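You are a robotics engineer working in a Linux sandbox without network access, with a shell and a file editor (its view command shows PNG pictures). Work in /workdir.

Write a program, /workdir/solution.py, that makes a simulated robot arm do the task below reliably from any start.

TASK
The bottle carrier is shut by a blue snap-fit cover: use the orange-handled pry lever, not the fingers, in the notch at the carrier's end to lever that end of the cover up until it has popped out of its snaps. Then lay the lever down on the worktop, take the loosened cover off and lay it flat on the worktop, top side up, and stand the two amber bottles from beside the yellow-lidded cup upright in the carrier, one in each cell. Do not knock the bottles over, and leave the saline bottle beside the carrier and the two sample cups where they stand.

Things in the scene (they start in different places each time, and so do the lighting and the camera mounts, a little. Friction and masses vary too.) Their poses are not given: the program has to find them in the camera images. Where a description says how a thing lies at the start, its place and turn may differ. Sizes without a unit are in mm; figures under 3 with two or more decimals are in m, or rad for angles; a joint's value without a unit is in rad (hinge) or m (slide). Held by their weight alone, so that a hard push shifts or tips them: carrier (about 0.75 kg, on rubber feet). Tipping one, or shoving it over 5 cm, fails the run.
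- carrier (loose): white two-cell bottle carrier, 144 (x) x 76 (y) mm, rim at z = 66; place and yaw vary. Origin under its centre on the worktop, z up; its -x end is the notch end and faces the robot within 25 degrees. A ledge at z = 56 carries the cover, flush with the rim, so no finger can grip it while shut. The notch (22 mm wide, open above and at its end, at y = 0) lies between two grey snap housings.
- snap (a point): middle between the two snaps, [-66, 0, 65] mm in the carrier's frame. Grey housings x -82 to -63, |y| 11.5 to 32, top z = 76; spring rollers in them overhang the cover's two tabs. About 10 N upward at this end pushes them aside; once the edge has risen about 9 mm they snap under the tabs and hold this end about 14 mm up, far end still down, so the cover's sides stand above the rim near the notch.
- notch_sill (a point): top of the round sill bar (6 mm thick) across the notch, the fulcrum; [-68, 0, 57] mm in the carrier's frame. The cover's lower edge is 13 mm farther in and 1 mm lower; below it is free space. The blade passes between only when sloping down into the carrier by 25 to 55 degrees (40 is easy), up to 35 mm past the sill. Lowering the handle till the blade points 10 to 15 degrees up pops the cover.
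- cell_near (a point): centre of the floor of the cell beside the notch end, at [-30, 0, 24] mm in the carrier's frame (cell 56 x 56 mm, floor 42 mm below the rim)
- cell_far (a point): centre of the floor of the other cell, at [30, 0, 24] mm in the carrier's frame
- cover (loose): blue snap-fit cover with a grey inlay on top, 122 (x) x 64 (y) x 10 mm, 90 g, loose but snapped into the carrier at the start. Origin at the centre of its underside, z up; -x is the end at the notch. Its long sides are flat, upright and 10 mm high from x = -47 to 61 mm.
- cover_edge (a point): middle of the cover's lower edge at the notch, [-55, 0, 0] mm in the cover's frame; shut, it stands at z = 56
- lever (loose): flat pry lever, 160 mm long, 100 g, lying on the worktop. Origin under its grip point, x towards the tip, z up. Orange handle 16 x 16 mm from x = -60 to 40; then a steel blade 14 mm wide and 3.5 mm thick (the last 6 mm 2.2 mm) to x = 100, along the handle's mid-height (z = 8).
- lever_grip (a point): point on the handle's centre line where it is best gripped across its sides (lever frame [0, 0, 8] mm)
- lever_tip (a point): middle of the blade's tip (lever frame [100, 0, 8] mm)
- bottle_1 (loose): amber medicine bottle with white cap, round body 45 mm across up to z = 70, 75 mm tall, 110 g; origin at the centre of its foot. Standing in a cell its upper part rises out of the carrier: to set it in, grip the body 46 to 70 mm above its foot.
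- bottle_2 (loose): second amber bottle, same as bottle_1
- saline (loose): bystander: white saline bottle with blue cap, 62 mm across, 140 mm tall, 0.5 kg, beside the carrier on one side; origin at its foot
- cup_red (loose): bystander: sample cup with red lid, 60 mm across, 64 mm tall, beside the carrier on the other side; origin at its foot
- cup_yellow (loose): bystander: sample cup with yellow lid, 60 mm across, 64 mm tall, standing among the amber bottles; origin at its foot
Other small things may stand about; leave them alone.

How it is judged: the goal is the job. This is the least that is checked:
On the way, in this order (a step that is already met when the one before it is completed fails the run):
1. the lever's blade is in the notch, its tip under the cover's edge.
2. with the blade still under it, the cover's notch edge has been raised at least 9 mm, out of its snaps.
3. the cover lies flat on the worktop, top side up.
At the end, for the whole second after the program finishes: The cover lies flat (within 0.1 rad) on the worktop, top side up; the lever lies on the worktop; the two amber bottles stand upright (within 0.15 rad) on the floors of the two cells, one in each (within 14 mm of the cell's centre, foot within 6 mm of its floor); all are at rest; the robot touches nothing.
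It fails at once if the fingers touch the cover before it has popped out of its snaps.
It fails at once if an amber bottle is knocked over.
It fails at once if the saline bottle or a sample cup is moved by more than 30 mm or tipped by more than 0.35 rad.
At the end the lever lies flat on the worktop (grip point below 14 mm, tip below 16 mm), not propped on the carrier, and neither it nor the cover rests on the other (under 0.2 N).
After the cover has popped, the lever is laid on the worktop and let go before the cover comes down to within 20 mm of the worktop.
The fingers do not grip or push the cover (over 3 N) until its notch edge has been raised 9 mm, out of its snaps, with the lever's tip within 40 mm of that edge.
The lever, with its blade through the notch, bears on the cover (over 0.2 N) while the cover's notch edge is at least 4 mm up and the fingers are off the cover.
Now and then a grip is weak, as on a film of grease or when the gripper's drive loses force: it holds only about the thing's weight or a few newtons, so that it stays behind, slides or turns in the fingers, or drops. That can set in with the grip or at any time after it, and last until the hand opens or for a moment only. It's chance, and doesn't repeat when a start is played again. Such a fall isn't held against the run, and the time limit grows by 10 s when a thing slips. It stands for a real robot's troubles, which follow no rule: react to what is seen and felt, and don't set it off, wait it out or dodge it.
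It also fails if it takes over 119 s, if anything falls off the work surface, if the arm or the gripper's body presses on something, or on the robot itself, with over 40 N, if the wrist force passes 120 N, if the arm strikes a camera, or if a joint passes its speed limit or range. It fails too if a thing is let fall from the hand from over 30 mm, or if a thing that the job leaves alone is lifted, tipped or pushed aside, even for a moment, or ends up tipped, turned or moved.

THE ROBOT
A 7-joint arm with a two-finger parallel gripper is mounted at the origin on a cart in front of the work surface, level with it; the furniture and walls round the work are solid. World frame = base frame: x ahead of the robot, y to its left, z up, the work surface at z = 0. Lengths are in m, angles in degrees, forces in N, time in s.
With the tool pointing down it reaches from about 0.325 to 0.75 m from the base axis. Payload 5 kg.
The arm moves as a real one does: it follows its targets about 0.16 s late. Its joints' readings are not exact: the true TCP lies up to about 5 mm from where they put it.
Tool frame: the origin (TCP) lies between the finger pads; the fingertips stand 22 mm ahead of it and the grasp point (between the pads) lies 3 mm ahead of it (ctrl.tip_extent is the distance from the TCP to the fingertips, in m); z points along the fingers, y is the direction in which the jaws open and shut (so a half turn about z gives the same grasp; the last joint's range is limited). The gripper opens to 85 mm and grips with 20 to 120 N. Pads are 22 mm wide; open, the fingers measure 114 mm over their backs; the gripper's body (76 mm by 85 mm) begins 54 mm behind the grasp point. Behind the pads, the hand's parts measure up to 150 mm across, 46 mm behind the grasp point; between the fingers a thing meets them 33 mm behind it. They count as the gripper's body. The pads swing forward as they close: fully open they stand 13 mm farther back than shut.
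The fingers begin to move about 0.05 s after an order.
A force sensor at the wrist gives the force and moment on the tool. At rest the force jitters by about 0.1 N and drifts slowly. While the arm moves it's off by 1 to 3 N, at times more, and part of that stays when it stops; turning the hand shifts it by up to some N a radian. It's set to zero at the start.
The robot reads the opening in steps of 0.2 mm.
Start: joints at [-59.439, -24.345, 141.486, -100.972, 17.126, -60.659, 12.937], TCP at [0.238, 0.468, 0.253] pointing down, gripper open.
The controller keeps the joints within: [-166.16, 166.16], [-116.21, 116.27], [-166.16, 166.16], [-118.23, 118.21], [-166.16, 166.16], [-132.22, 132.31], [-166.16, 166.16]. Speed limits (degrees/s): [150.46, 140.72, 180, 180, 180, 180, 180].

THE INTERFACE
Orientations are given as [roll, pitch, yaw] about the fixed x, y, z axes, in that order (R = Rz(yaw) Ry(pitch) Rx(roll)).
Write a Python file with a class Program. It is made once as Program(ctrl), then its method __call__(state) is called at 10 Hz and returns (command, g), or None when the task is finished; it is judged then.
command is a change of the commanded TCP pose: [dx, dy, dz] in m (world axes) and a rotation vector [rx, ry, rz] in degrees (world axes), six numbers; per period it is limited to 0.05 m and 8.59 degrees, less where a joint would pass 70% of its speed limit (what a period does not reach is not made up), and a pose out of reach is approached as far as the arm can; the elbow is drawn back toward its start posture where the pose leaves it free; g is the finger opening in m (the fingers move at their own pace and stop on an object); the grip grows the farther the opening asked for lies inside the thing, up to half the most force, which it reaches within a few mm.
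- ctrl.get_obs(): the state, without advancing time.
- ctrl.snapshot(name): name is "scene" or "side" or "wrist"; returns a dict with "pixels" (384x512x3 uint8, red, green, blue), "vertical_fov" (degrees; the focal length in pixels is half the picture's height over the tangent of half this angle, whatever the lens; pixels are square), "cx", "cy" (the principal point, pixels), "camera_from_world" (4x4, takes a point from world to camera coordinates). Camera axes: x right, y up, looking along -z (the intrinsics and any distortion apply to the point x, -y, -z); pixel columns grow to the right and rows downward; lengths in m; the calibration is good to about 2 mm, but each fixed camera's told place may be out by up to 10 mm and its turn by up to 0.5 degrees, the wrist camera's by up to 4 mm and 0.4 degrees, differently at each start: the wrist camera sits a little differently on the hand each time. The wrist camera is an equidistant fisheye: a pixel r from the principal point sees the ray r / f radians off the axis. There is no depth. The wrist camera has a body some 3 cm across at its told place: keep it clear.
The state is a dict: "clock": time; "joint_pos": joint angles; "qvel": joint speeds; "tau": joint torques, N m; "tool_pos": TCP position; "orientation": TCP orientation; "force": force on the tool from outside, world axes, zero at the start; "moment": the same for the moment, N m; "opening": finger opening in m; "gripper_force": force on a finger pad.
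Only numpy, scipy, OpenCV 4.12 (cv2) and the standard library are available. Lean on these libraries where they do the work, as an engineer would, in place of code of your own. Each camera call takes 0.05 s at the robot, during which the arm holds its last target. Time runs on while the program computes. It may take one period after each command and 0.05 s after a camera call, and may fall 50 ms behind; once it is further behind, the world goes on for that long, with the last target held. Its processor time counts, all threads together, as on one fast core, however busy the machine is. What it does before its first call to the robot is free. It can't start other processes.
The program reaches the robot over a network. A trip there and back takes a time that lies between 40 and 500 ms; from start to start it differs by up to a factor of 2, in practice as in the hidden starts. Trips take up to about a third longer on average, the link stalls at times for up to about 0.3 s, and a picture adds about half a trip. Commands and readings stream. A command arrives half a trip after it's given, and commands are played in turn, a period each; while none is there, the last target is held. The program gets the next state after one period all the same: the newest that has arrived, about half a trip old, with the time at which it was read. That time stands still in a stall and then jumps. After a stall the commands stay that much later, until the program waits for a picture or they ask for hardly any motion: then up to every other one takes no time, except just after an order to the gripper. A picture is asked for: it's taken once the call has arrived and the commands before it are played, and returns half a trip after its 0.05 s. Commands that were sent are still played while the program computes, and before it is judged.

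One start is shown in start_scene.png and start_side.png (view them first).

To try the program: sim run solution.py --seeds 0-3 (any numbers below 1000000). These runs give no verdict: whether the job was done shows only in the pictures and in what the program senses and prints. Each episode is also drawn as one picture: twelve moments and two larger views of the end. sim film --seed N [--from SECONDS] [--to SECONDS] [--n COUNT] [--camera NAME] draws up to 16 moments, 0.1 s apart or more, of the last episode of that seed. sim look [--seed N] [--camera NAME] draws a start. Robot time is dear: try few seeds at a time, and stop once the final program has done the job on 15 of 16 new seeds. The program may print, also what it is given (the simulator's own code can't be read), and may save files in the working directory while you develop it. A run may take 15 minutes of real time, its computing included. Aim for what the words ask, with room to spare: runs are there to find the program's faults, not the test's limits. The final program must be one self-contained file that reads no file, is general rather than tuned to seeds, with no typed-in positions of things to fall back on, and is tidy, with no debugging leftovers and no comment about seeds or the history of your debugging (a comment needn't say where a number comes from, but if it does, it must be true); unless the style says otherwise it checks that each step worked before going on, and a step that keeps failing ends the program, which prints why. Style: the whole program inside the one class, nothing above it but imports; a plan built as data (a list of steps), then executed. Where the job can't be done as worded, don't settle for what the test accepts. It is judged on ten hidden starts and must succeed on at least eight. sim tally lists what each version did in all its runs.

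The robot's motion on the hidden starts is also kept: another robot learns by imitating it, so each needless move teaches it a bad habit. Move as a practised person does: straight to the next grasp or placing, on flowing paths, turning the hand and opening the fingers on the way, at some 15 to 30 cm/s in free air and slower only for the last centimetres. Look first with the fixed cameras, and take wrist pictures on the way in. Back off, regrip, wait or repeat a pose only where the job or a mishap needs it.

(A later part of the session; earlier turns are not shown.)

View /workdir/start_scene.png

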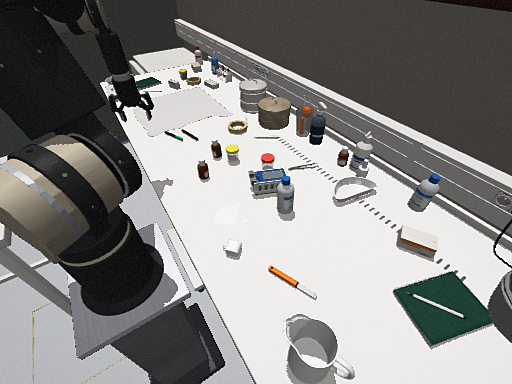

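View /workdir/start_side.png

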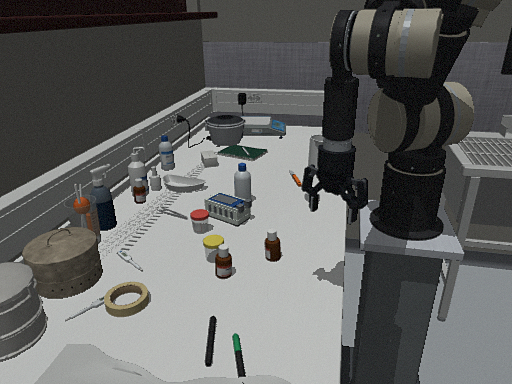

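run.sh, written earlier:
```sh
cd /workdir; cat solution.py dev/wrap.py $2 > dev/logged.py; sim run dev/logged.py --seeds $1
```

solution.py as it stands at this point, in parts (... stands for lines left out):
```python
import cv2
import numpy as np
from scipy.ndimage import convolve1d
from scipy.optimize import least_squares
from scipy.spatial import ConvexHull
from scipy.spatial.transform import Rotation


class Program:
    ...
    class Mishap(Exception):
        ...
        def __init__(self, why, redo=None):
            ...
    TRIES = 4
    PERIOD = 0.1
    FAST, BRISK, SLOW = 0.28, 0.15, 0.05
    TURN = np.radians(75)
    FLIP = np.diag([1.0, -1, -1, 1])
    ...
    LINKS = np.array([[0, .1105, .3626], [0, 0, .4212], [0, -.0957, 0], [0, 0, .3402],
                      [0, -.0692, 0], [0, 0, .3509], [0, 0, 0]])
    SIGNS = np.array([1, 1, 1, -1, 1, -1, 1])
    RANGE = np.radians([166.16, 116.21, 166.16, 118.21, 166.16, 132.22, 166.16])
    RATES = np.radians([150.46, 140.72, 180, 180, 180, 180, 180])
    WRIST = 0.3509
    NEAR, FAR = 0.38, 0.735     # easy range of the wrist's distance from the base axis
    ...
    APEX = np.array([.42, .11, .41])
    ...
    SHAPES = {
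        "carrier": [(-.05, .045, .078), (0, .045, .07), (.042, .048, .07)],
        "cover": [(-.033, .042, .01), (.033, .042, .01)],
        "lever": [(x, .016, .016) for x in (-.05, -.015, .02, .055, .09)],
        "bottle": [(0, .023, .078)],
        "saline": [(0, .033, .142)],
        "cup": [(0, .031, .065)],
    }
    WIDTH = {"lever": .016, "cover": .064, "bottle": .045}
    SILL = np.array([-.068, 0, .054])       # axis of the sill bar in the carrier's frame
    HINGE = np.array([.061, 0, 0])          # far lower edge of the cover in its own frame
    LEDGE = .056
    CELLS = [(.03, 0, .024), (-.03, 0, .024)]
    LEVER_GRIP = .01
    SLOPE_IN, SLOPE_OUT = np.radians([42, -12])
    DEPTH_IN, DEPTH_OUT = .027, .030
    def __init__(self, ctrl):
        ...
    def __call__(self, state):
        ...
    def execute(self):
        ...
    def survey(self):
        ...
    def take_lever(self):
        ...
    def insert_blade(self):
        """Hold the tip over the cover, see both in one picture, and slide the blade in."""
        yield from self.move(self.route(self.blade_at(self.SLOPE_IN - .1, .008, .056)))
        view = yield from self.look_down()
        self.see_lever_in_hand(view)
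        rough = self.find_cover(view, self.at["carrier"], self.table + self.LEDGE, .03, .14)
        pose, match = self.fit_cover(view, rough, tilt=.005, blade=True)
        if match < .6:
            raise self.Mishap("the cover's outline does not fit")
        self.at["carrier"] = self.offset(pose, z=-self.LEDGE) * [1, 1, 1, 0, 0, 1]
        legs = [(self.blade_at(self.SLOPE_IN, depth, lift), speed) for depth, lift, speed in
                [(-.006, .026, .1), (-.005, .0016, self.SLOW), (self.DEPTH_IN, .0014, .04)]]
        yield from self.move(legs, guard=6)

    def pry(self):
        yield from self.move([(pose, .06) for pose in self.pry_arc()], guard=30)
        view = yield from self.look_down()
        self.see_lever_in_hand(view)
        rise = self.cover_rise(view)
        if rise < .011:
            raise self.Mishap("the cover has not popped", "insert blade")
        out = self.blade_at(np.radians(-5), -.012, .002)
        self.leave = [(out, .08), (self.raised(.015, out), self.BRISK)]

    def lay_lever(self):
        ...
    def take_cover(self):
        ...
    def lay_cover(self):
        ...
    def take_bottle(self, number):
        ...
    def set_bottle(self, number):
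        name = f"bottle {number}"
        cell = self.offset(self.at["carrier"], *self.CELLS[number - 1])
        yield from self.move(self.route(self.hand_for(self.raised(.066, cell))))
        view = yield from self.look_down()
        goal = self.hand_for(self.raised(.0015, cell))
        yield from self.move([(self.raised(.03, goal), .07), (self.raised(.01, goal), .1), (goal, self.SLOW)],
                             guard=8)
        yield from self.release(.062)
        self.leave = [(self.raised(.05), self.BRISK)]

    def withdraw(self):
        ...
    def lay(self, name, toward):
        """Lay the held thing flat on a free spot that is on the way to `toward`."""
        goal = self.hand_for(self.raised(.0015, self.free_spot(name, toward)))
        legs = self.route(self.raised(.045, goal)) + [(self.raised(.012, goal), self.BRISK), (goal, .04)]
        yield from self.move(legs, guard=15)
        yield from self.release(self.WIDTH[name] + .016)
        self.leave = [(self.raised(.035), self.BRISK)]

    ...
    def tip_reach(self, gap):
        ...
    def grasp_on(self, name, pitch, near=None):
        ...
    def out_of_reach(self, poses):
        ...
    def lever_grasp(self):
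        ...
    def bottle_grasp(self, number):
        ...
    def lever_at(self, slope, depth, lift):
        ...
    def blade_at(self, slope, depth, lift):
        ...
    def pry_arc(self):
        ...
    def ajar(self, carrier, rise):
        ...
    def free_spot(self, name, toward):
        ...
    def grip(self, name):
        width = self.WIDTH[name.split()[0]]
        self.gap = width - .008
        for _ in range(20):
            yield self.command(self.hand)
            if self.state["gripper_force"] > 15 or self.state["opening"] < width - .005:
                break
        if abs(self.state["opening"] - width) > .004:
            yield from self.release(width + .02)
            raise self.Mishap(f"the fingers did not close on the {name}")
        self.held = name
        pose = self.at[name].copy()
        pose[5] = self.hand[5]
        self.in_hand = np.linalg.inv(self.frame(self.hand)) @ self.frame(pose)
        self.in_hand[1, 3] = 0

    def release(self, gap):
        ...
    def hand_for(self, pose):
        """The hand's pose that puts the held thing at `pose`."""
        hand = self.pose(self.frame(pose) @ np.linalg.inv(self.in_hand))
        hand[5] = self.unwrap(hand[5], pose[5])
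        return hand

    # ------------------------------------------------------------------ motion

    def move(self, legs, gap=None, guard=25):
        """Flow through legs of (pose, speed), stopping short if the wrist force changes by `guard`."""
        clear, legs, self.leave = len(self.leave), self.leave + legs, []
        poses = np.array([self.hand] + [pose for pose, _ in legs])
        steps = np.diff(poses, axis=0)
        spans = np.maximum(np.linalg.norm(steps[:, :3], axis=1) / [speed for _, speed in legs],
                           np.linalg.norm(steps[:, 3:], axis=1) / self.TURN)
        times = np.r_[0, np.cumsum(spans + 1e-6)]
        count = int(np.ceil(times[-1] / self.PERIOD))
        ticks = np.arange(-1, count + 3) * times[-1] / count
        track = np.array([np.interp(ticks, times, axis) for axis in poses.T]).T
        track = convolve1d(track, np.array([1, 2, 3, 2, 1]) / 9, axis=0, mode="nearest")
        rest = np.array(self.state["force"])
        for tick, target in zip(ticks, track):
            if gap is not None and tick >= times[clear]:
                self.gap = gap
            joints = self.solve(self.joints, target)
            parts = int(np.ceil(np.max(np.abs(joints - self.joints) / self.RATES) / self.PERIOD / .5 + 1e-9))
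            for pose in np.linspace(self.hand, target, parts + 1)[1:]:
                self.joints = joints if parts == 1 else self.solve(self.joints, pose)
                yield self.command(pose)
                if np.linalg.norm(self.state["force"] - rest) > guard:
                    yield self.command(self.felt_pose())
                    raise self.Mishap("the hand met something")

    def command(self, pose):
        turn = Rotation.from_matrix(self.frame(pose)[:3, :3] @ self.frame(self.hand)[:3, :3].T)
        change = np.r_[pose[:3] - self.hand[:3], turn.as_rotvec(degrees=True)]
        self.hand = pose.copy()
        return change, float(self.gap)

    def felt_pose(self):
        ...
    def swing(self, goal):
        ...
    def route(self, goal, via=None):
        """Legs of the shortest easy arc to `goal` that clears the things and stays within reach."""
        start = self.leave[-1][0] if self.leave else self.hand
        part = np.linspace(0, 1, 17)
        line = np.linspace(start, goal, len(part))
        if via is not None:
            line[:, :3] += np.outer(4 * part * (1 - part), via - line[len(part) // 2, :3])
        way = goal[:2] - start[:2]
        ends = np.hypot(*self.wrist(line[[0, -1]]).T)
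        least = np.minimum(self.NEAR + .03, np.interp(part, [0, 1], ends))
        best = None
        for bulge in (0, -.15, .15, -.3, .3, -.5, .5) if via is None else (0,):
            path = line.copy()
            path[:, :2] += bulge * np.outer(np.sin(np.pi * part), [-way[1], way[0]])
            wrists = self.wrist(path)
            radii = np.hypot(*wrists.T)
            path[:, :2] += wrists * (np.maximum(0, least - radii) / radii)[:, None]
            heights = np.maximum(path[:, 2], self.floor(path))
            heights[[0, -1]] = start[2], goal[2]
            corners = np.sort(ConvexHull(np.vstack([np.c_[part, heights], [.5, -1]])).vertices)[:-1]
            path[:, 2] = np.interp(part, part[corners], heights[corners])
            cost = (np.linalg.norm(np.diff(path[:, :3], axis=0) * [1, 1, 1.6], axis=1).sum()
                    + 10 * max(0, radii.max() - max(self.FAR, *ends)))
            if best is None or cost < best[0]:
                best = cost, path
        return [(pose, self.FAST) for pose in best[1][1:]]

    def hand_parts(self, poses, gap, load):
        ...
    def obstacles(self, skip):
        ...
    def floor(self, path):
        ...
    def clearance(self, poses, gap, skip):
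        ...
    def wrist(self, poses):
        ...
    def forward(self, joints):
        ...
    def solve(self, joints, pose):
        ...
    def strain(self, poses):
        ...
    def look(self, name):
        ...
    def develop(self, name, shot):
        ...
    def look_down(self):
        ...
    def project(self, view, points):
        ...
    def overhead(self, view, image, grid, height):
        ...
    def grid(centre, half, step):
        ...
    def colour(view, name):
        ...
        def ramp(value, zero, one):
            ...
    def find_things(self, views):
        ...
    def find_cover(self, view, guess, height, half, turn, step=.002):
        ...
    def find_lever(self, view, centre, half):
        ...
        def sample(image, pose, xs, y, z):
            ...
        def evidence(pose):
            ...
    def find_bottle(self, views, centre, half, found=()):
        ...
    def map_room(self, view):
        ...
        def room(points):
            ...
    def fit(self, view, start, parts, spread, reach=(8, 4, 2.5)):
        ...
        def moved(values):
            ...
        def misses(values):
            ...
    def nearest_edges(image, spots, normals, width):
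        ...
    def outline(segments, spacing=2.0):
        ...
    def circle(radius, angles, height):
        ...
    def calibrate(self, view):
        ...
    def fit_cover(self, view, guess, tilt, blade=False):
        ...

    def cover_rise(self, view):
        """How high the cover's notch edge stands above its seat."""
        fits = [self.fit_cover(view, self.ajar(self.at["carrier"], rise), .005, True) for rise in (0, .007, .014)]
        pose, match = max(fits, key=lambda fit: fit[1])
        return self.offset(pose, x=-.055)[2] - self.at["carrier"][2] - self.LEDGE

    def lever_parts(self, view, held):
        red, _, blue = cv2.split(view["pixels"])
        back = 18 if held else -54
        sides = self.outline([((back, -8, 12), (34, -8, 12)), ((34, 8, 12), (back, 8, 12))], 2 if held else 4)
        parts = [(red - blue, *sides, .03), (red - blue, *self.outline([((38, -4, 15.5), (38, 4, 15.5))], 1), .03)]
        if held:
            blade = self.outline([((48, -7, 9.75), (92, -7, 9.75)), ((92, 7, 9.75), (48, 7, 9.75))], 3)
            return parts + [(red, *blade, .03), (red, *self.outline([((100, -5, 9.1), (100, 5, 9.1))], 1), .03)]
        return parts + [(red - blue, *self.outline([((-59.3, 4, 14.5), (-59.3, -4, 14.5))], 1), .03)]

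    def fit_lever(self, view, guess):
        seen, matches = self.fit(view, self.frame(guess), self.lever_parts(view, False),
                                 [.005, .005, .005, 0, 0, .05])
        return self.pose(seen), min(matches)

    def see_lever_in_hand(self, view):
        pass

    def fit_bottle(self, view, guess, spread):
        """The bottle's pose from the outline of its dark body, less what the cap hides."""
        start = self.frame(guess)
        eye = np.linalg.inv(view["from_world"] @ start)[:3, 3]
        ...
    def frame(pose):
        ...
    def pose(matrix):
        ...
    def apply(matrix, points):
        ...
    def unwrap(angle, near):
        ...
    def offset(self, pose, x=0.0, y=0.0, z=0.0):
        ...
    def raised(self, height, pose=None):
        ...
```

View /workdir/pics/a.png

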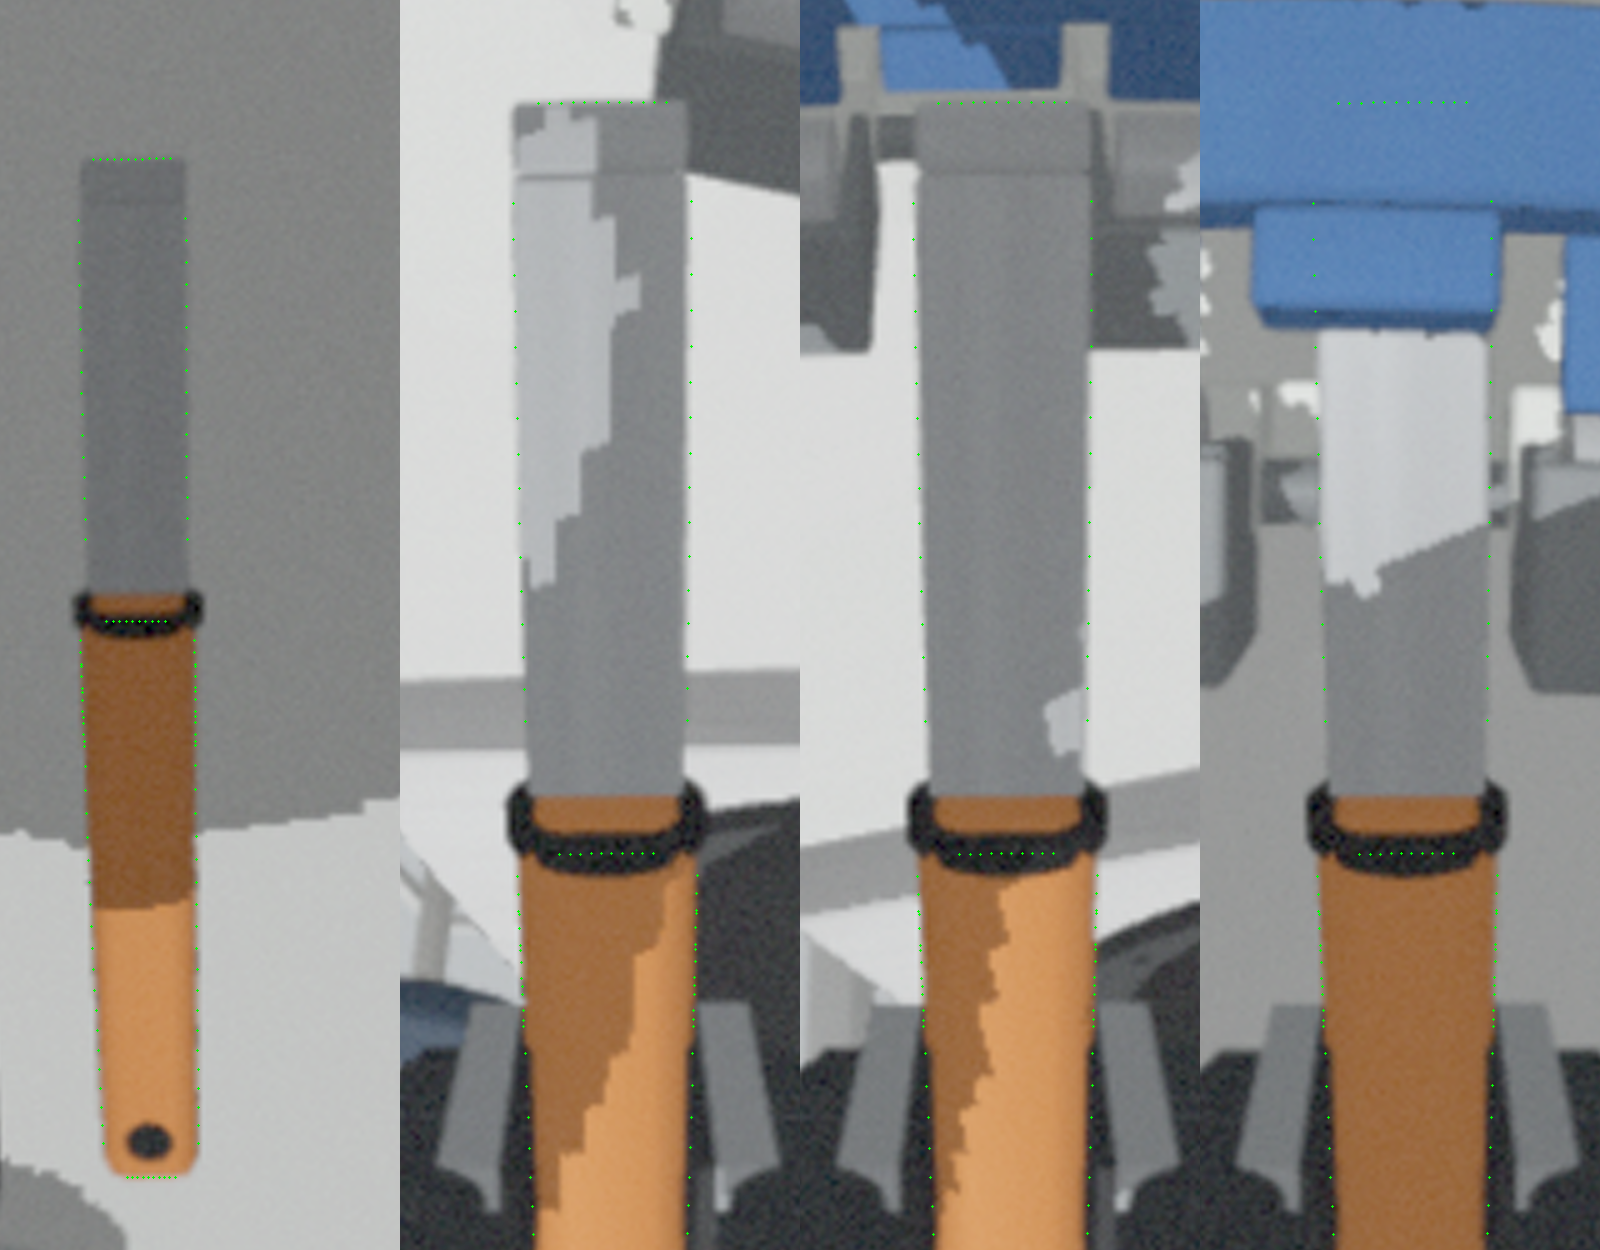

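```bash
cd /workdir; cat > dev/edlib.py <<'E'
s=open('solution.py').read()
def rep(a,b):
    global s
    assert s.count(a)>=1,a
    s=s.replace(a,b)
def between(a,b,new):
    global s
    i=s.index(a);j=s.index(b,i);s=s[:i]+new+s[j:]
def save(): open('solution.py','w').write(s)
E
cat > dev/ed2.py <<'E'
exec(open('dev/edlib.py').read())
rep("import convolve1d","import convolve1d, maximum_filter1d")
between("    def move(self","    def command(",'''    def move(self, legs, gap=None, guard=None, effort=.5):
        """Flow through the legs (pose, speed), no joint using more than `effort` of its speed.

        The fingers go to `gap` once the hand is clear. If the wrist force changes by `guard` the
        move stops, and the next one starts by retracing it.
        """
        clear, legs, self.leave = len(self.leave), self.leave + legs, []
        poses = np.array([self.hand] + [pose for pose, _ in legs])
        steps = np.diff(poses, axis=0)
        spans = np.maximum(np.linalg.norm(steps[:, :3], axis=1) / [speed for _, speed in legs],
                           np.linalg.norm(steps[:, 3:], axis=1) / self.TURN)
        marks = np.c_[poses, np.arange(len(poses))]
        track = self.resample(marks, spans)
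        joints = [self.joints]
        for row in track[1:]:
            joints.append(self.solve(joints[-1], row[:6]))
        needs = np.max(np.abs(np.diff(joints, axis=0)) / self.RATES, axis=1) / effort
        track = self.resample(track, np.clip(maximum_filter1d(needs, 3), spans.sum() / len(needs), .6))
        track = convolve1d(np.vstack([track, track[[-1, -1]]]), np.array([1, 2, 3, 2, 1]) / 9, axis=0, mode="nearest")
        self.joints = joints[-1]
        rest = np.array(self.state["force"])
        for index in range(len(track) + 6):
            row = track[min(index, len(track) - 1)]
            if index >= len(track) and (guard is None or np.linalg.norm(self.state["tool_pos"] - row[:3]) < .006):
                return
            if gap is not None and row[6] >= clear:
                self.gap = gap
            yield self.command(row[:6])
            if self.held and self.state["gripper_force"] < 4:
                print("WEAK", self.state["clock"], self.state["gripper_force"], self.state["opening"])
                if self.state["opening"] < self.gap + .001:
                    self.held = None
                    raise self.Mishap("lost", "withdraw")
            if guard and np.linalg.norm(self.state["force"] - rest) > guard:
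                self.leave = [(row[:6], self.BRISK) for row in track[:index + 1][::-2]]
                self.joints = self.solve(np.radians(self.state["joint_pos"]), self.hand)
                raise self.Mishap("the hand met something")

    def resample(self, rows, spans):
        """The rows, which lie `spans` seconds apart, at even steps of at most a period."""
        times = np.r_[0, np.cumsum(spans + 1e-9)]
        ticks = np.linspace(0, times[-1], 2 + int(times[-1] / self.PERIOD - 1e-3))
        return np.array([np.interp(ticks, times, column) for column in rows.T]).T

''')
rep('''    SILL =''','''    SQUEEZE = {"lever": .008, "cover": .004, "bottle": .004}
    SILL =''')
rep("self.gap = width - .008","self.gap = width - self.SQUEEZE[name.split()[0]]")
rep('''or self.state["opening"] < width - .005:''','''or self.state["opening"] < self.gap + .0004:''')
rep('''if abs(self.state["opening"] - width) > .004:''','''if abs(self.state["opening"] - width) > .004 or self.state["gripper_force"] < 15:''')
rep("self.pry_arc()], guard=30)","self.pry_arc()], guard=30, effort=.2)")
rep("yield from self.move(legs, guard=6)","yield from self.move(legs, guard=6, effort=.2)")
rep("yield from self.move(legs, guard=15)","yield from self.move(legs)")
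rep("self.SLOPE_IN - .1, .008, .056","self.SLOPE_IN - .1, .018, .056")
rep("self.raised(.0015, cell)","self.raised(.003, cell)")
rep("self.raised(.0015, self.free","self.raised(.002, self.free")
rep('''                    + 10 * max(0, radii.max() - max(self.FAR, *ends)))''','''                    + 10 * max(0, radii.max() - max(self.FAR, *ends)) + 2 * max(0, min(.5, *ends) - radii.min()))''')
between("    def lever_parts","    def fit_lever",'''    def lever_parts(self, view, held):
        """The handle's sides, the ferrule's back, the handle's front and, unless hidden, its back."""
        orange = view["pixels"][..., 0] - view["pixels"][..., 2]
        back = 20 if held else -54
        parts = [[((back, -8, 12), (32, -8, 12)), ((32, 8, 12), (back, 8, 12))],
                 [((36, -2.5, 17), (36, 2.5, 17))], [((40.2, -4, 9.75), (40.2, 4, 9.75))]]
        if not held:
            parts.append([((-59.3, 4, 14.3), (-59.3, -4, 14.3))])
        return [(orange, *self.outline(part, 3 if len(part) > 1 and not held else .8), .03) for part in parts]

''')
rep('''        seen, matches = self.fit(view, self.frame(guess), self.lever_parts(view, False),
                                 [.005, .005, .005, 0, 0, .05])
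        return self.pose(seen), min(matches)''','''        parts = self.lever_parts(view, False)
        seen, _ = self.fit(view, self.frame(guess), [parts[0], parts[3]], [.005, .005, .001, 0, 0, .05], (9, 4))
        seen, matches = self.fit(view, seen, parts, [.005, .005, .005, 0, 0, .05], (4, 2.5, 2))
        return self.pose(seen), np.mean(matches)''')
rep('''    def see_lever_in_hand(self, view):
        pass''','''    def see_lever_in_hand(self, view):
        self.fit(view, view["hand"] @ self.in_hand, self.lever_parts(view, True), [.003, .001, .003, 0, 0, 0], (3, 2))''')
rep('''        goal = self.hand_for(self.raised(.003, cell))''','''        self.fit_bottle(view, self.pose(view["hand"] @ self.in_hand), [.003, .003, .003, 0, .02, 0])
        goal = self.hand_for(self.raised(.003, cell))''')
save()
E
python3 dev/ed2.py; bash dev/run.sh 1-4
```

```text
seed 1: ran (63.14 s, 0.32 s of it while the program computed)
  peaks (forces smoothed over 0.04 s; joint_speed as a share of its limit): {'wrist_N': 39.24, 'joint_speed': 0.74}
  printed:
      0.0 survey
          fit [-2.6 -0.7  0.1] [-0.   0.1  0.2] [1.] z 375.5
      0.9 take lever
          fit [-2.7  0.1 -4.3] [ 0.   0.  -0.1] [0.98 1.  ] z -4.3
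          fit [ 2.8 -0.2  4.1] [ 0.  0. -0.] [1.  0.8 1.  1. ] z -0.1
      7.5 insert blade
          fit [ 1.4  0.2 -2.4] [-0.  0. -0.] [1.  0.8 1. ] z 143.7
          fit [-0.9 -0.5  0.3] [-0.1 -0.  -0.4] [0.99] z 56.2
      11.8 pry
          fit [ 1.7  0.2 -1.7] [0. 0. 0.] [1.  0.8 1. ] z 39.1
          fit [-1.7 -7.6  5.4] [-0.1  0.1  4.2] [0.78] z 61.6
          fit [-1.8  3.2 -1.2] [-0.  -0.   1.4] [0.17] z 58.8
          fit [0. 0. 0.] [ 0.  0. -0.] [0.06] z 63.5
    17.5 s, pry: the cover has not popped
      17.5 insert blade
          fit [ 2.2  0.2 -0.5] [-0.  0.  0.] [1.  0.8 1. ] z 142.9
          fit [ 7.2 -0.8  7.3] [0.  2.1 0.8] [0.99] z 63.1
      21.3 pry
          fit [ 1.7  0.2 -1.7] [-0.  0. -0.] [1.  0.8 1. ] z 43.5
          fit [ 1.5 -5.5  9.3] [-0.1  0.1  2.9] [0.92] z 72.5
          fit [1.9 0.1 1.1] [-0.   0.   3.3] [0.19] z 67.8
          fit [-1.1 -0.1 -0.8] [-0.  -0.   3.2] [0.15] z 69.9
    26.4 s, pry: the cover has not popped
      26.4 insert blade
          fit [ 1.7  0.4 -2. ] [0. 0. 0.] [1.  0.8 1. ] z 147.6
          fit [4.4 0.1 8.6] [0.  0.2 2.9] [1.] z 64.5
      30.1 pry
          fit [ 1.6  0.3 -2.1] [ 0.  0. -0.] [1.  0.8 1. ] z 42.6
          fit [ 2.4 -1.3  9.9] [-0.   0.2  1. ] [0.79] z 74.4
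          fit [ 1.4 -1.3  4.3] [-0.1  0.2  1. ] [0.86] z 72.4
          fit [ 0.6 -1.2 -1.1] [-0.1  0.1  1.1] [0.97] z 70.6
      33.3 lay lever
      35.8 take cover
          fit [-0.  -0.6 -9.4] [-0.1 -0.6  0.2] [1.] z 62.5
      39.1 lay cover
      43.1 take bottle 1
          fit [-9.5 -0.7 -1.2] [0. 0. 0.] [0.86] z -1.4
      47.5 set bottle 1
          fit [ 6.9 -0.6 26.6] [-0.  -1.4  0. ] [0.52] z 122.8
      51.4 take bottle 2
          fit [-5.6 -4.4  3.7] [0. 0. 0.] [1.] z 3.5
      55.9 set bottle 2
          fit [-0.4 -0.8  3. ] [ 0.   5.2 -0. ] [0.56] z 98.8
      60.4 withdraw
    Done.
    log da940
seed 2: ran (25.22 s, 0.24 s of it while the program computed)
  peaks (forces smoothed over 0.04 s; joint_speed as a share of its limit): {'wrist_N': 27.13, 'joint_speed': 0.65}
  printed:
      0.0 survey
          fit [ 0.6 -1.7 -1.1] [-0.  -0.  -0.1] [1.] z 374.5
      1.3 take lever
          fit [-1.2 -0.  -2.5] [0.  0.  0.1] [1. 1.] z -2.5
          fit [1.7 0.1 2.7] [0. 0. 0.] [1.  0.8 1.  1. ] z 0.2
      7.7 insert blade
          fit [-1.5  0.3 -5. ] [ 0.  0. -0.] [1.  0.8 1. ] z 141.7
          fit [-0.  -0.5  1.4] [ 0.1  0.  -1.5] [1.] z 57.6
      12.3 pry
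          fit [-1.2  0.3 -3.3] [-0.  0.  0.] [1.  0.8 1. ] z 36.7
          fit [3.3 1.5 9.4] [0.  0.2 0.2] [1.] z 67.1
          fit [2.2 1.5 4.3] [0.  0.1 0.3] [1.] z 65.5
          fit [ 1.4  1.5 -0.9] [ 0.  -0.1  0.3] [1.] z 64.0
    18.2 s, pry: the cover has not popped
      18.2 insert blade
          fit [-1.5  0.3 -5.1] [ 0.  0. -0.] [1.  0.8 1. ] z 135.6
          fit [12.3  4.8 18.7] [-7.7  0.1  1.5] [0.55] z 74.9
    20.5 s, insert blade: the cover's outline does not fit
      20.5 insert blade
          fit [-1.5  0.3 -5. ] [ 0.  0. -0.] [1.  0.8 1. ] z 143.0
          fit [18.5  4.7 27.5] [-5.1  0.1 -2.2] [0.49] z 83.7
    21.4 s, insert blade: the cover's outline does not fit
      21.4 insert blade
          fit [-1.4  0.3 -4.9] [-0.  0.  0.] [1.  0.8 1. ] z 143.2
          fit [20.4  6.  31.8] [-0.4  0.1 -2.1] [0.45] z 88.0
    22.5 s, insert blade: the cover's outline does not fit
      22.5 insert blade
          fit [-1.4  0.3 -5. ] [-0.  0. -0.] [1.  0.8 1. ] z 142.9
          fit [23.2  4.9 28.7] [ 0.  -0.  -1.6] [0.41] z 84.9
    23.6 s, insert blade: the cover's outline does not fit
    Giving up: 'insert blade' failed 4 times.
    log c59d6
seed 3: ran (45.03 s, 0.14 s of it while the program computed)
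  peaks (forces smoothed over 0.04 s; joint_speed as a share of its limit): {'wrist_N': 30.7, 'joint_speed': 0.42}
  printed:
      0.0 survey
          fit [0.3 0.8 1.8] [0.  0.1 0.1] [1.] z 376.7
      1.0 take lever
          fit [-2.9 -0.3 -2.9] [0.  0.  0.2] [1. 1.] z -2.9
          fit [4.1 0.2 4.8] [ 0.  0. -0.] [1.  0.8 1.  1. ] z 2.0
      7.1 insert blade
          fit [-0.2  0.  -0.9] [-0.  0.  0.] [1.  0.8 1. ] z 141.8
          fit [-0.8 -0.1 -0.5] [-0.  -0.1 -0.4] [0.97] z 57.4
      11.4 pry
          fit [-0.2  0.1  0.1] [0. 0. 0.] [1.  0.8 1. ] z 38.3
          fit [ 0.  -0.2  9.7] [-0.   0.1 -0.1] [0.77] z 67.1
          fit [2.7 0.1 4.3] [-0.   0.   0.4] [1.] z 65.2
          fit [ 2.   0.1 -1.1] [-0.  -0.1  0.4] [1.] z 63.4
      17.4 lay lever
      20.0 take cover
          fit [ 0.5 -0.5 -0.5] [ 0.1 -0.7  0.2] [1.] z 64.2
      23.4 lay cover
      26.3 take bottle 1
          fit [-4.7  1.8  0.7] [0. 0. 0.] [0.74] z 2.3
      29.5 set bottle 1
          fit [ 1.2 -0.9  0.6] [0.  4.4 0. ] [0.58] z 94.9
      33.3 take bottle 2
          fit [-15.3   5.2   0.2] [0. 0. 0.] [0.4] z 1.8
    35.7 s, take bottle 2: the bottle's outline does not fit
      35.7 take bottle 2
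          fit [-11.3   3.7  -1.5] [0. 0. 0.] [0.73] z 0.1
      38.1 set bottle 2
          fit [ 2.6 -0.1 33.6] [-0.   3.3  0. ] [0.92] z 131.2
      42.3 withdraw
    Done.
    log 1e1b9
seed 4: stopped at 13.47 s: the force at the wrist passed 120 N (13.47 s, 0.13 s of it while the program computed)
  peaks (forces smoothed over 0.04 s; joint_speed as a share of its limit): {'wrist_N': 134.01, 'joint_speed': 0.69}
  printed:
      0.0 survey
          fit [ 0.   2.5 -2.9] [0.  0.  0.2] [1.] z 371.7
      1.2 take lever
          fit [ 3.6  0.3 -1.3] [0.  0.  0.5] [0.97 0.08] z -1.3
          fit [-2.   0.5 -4. ] [0. 0. 0.] [1.   0.8  0.   0.08] z -5.3
    7.1 s, take lever: the lever's outline does not fit
      7.1 take lever
          fit [-1.8  0.5 -4.3] [0. 0. 0.] [1. 1.] z -4.3
          fit [-2.9  0.5 -6. ] [0. 0. 0.] [1. 0. 1. 1.] z -10.3
seed 1 drawn, picture: /workdir/pics/film_18_1.png
seed 2 drawn, picture: /workdir/pics/film_18_2.png
seed 3 drawn, picture: /workdir/pics/film_18_3.png
seed 4 drawn, picture: /workdir/pics/film_18_4.png
4 run
```

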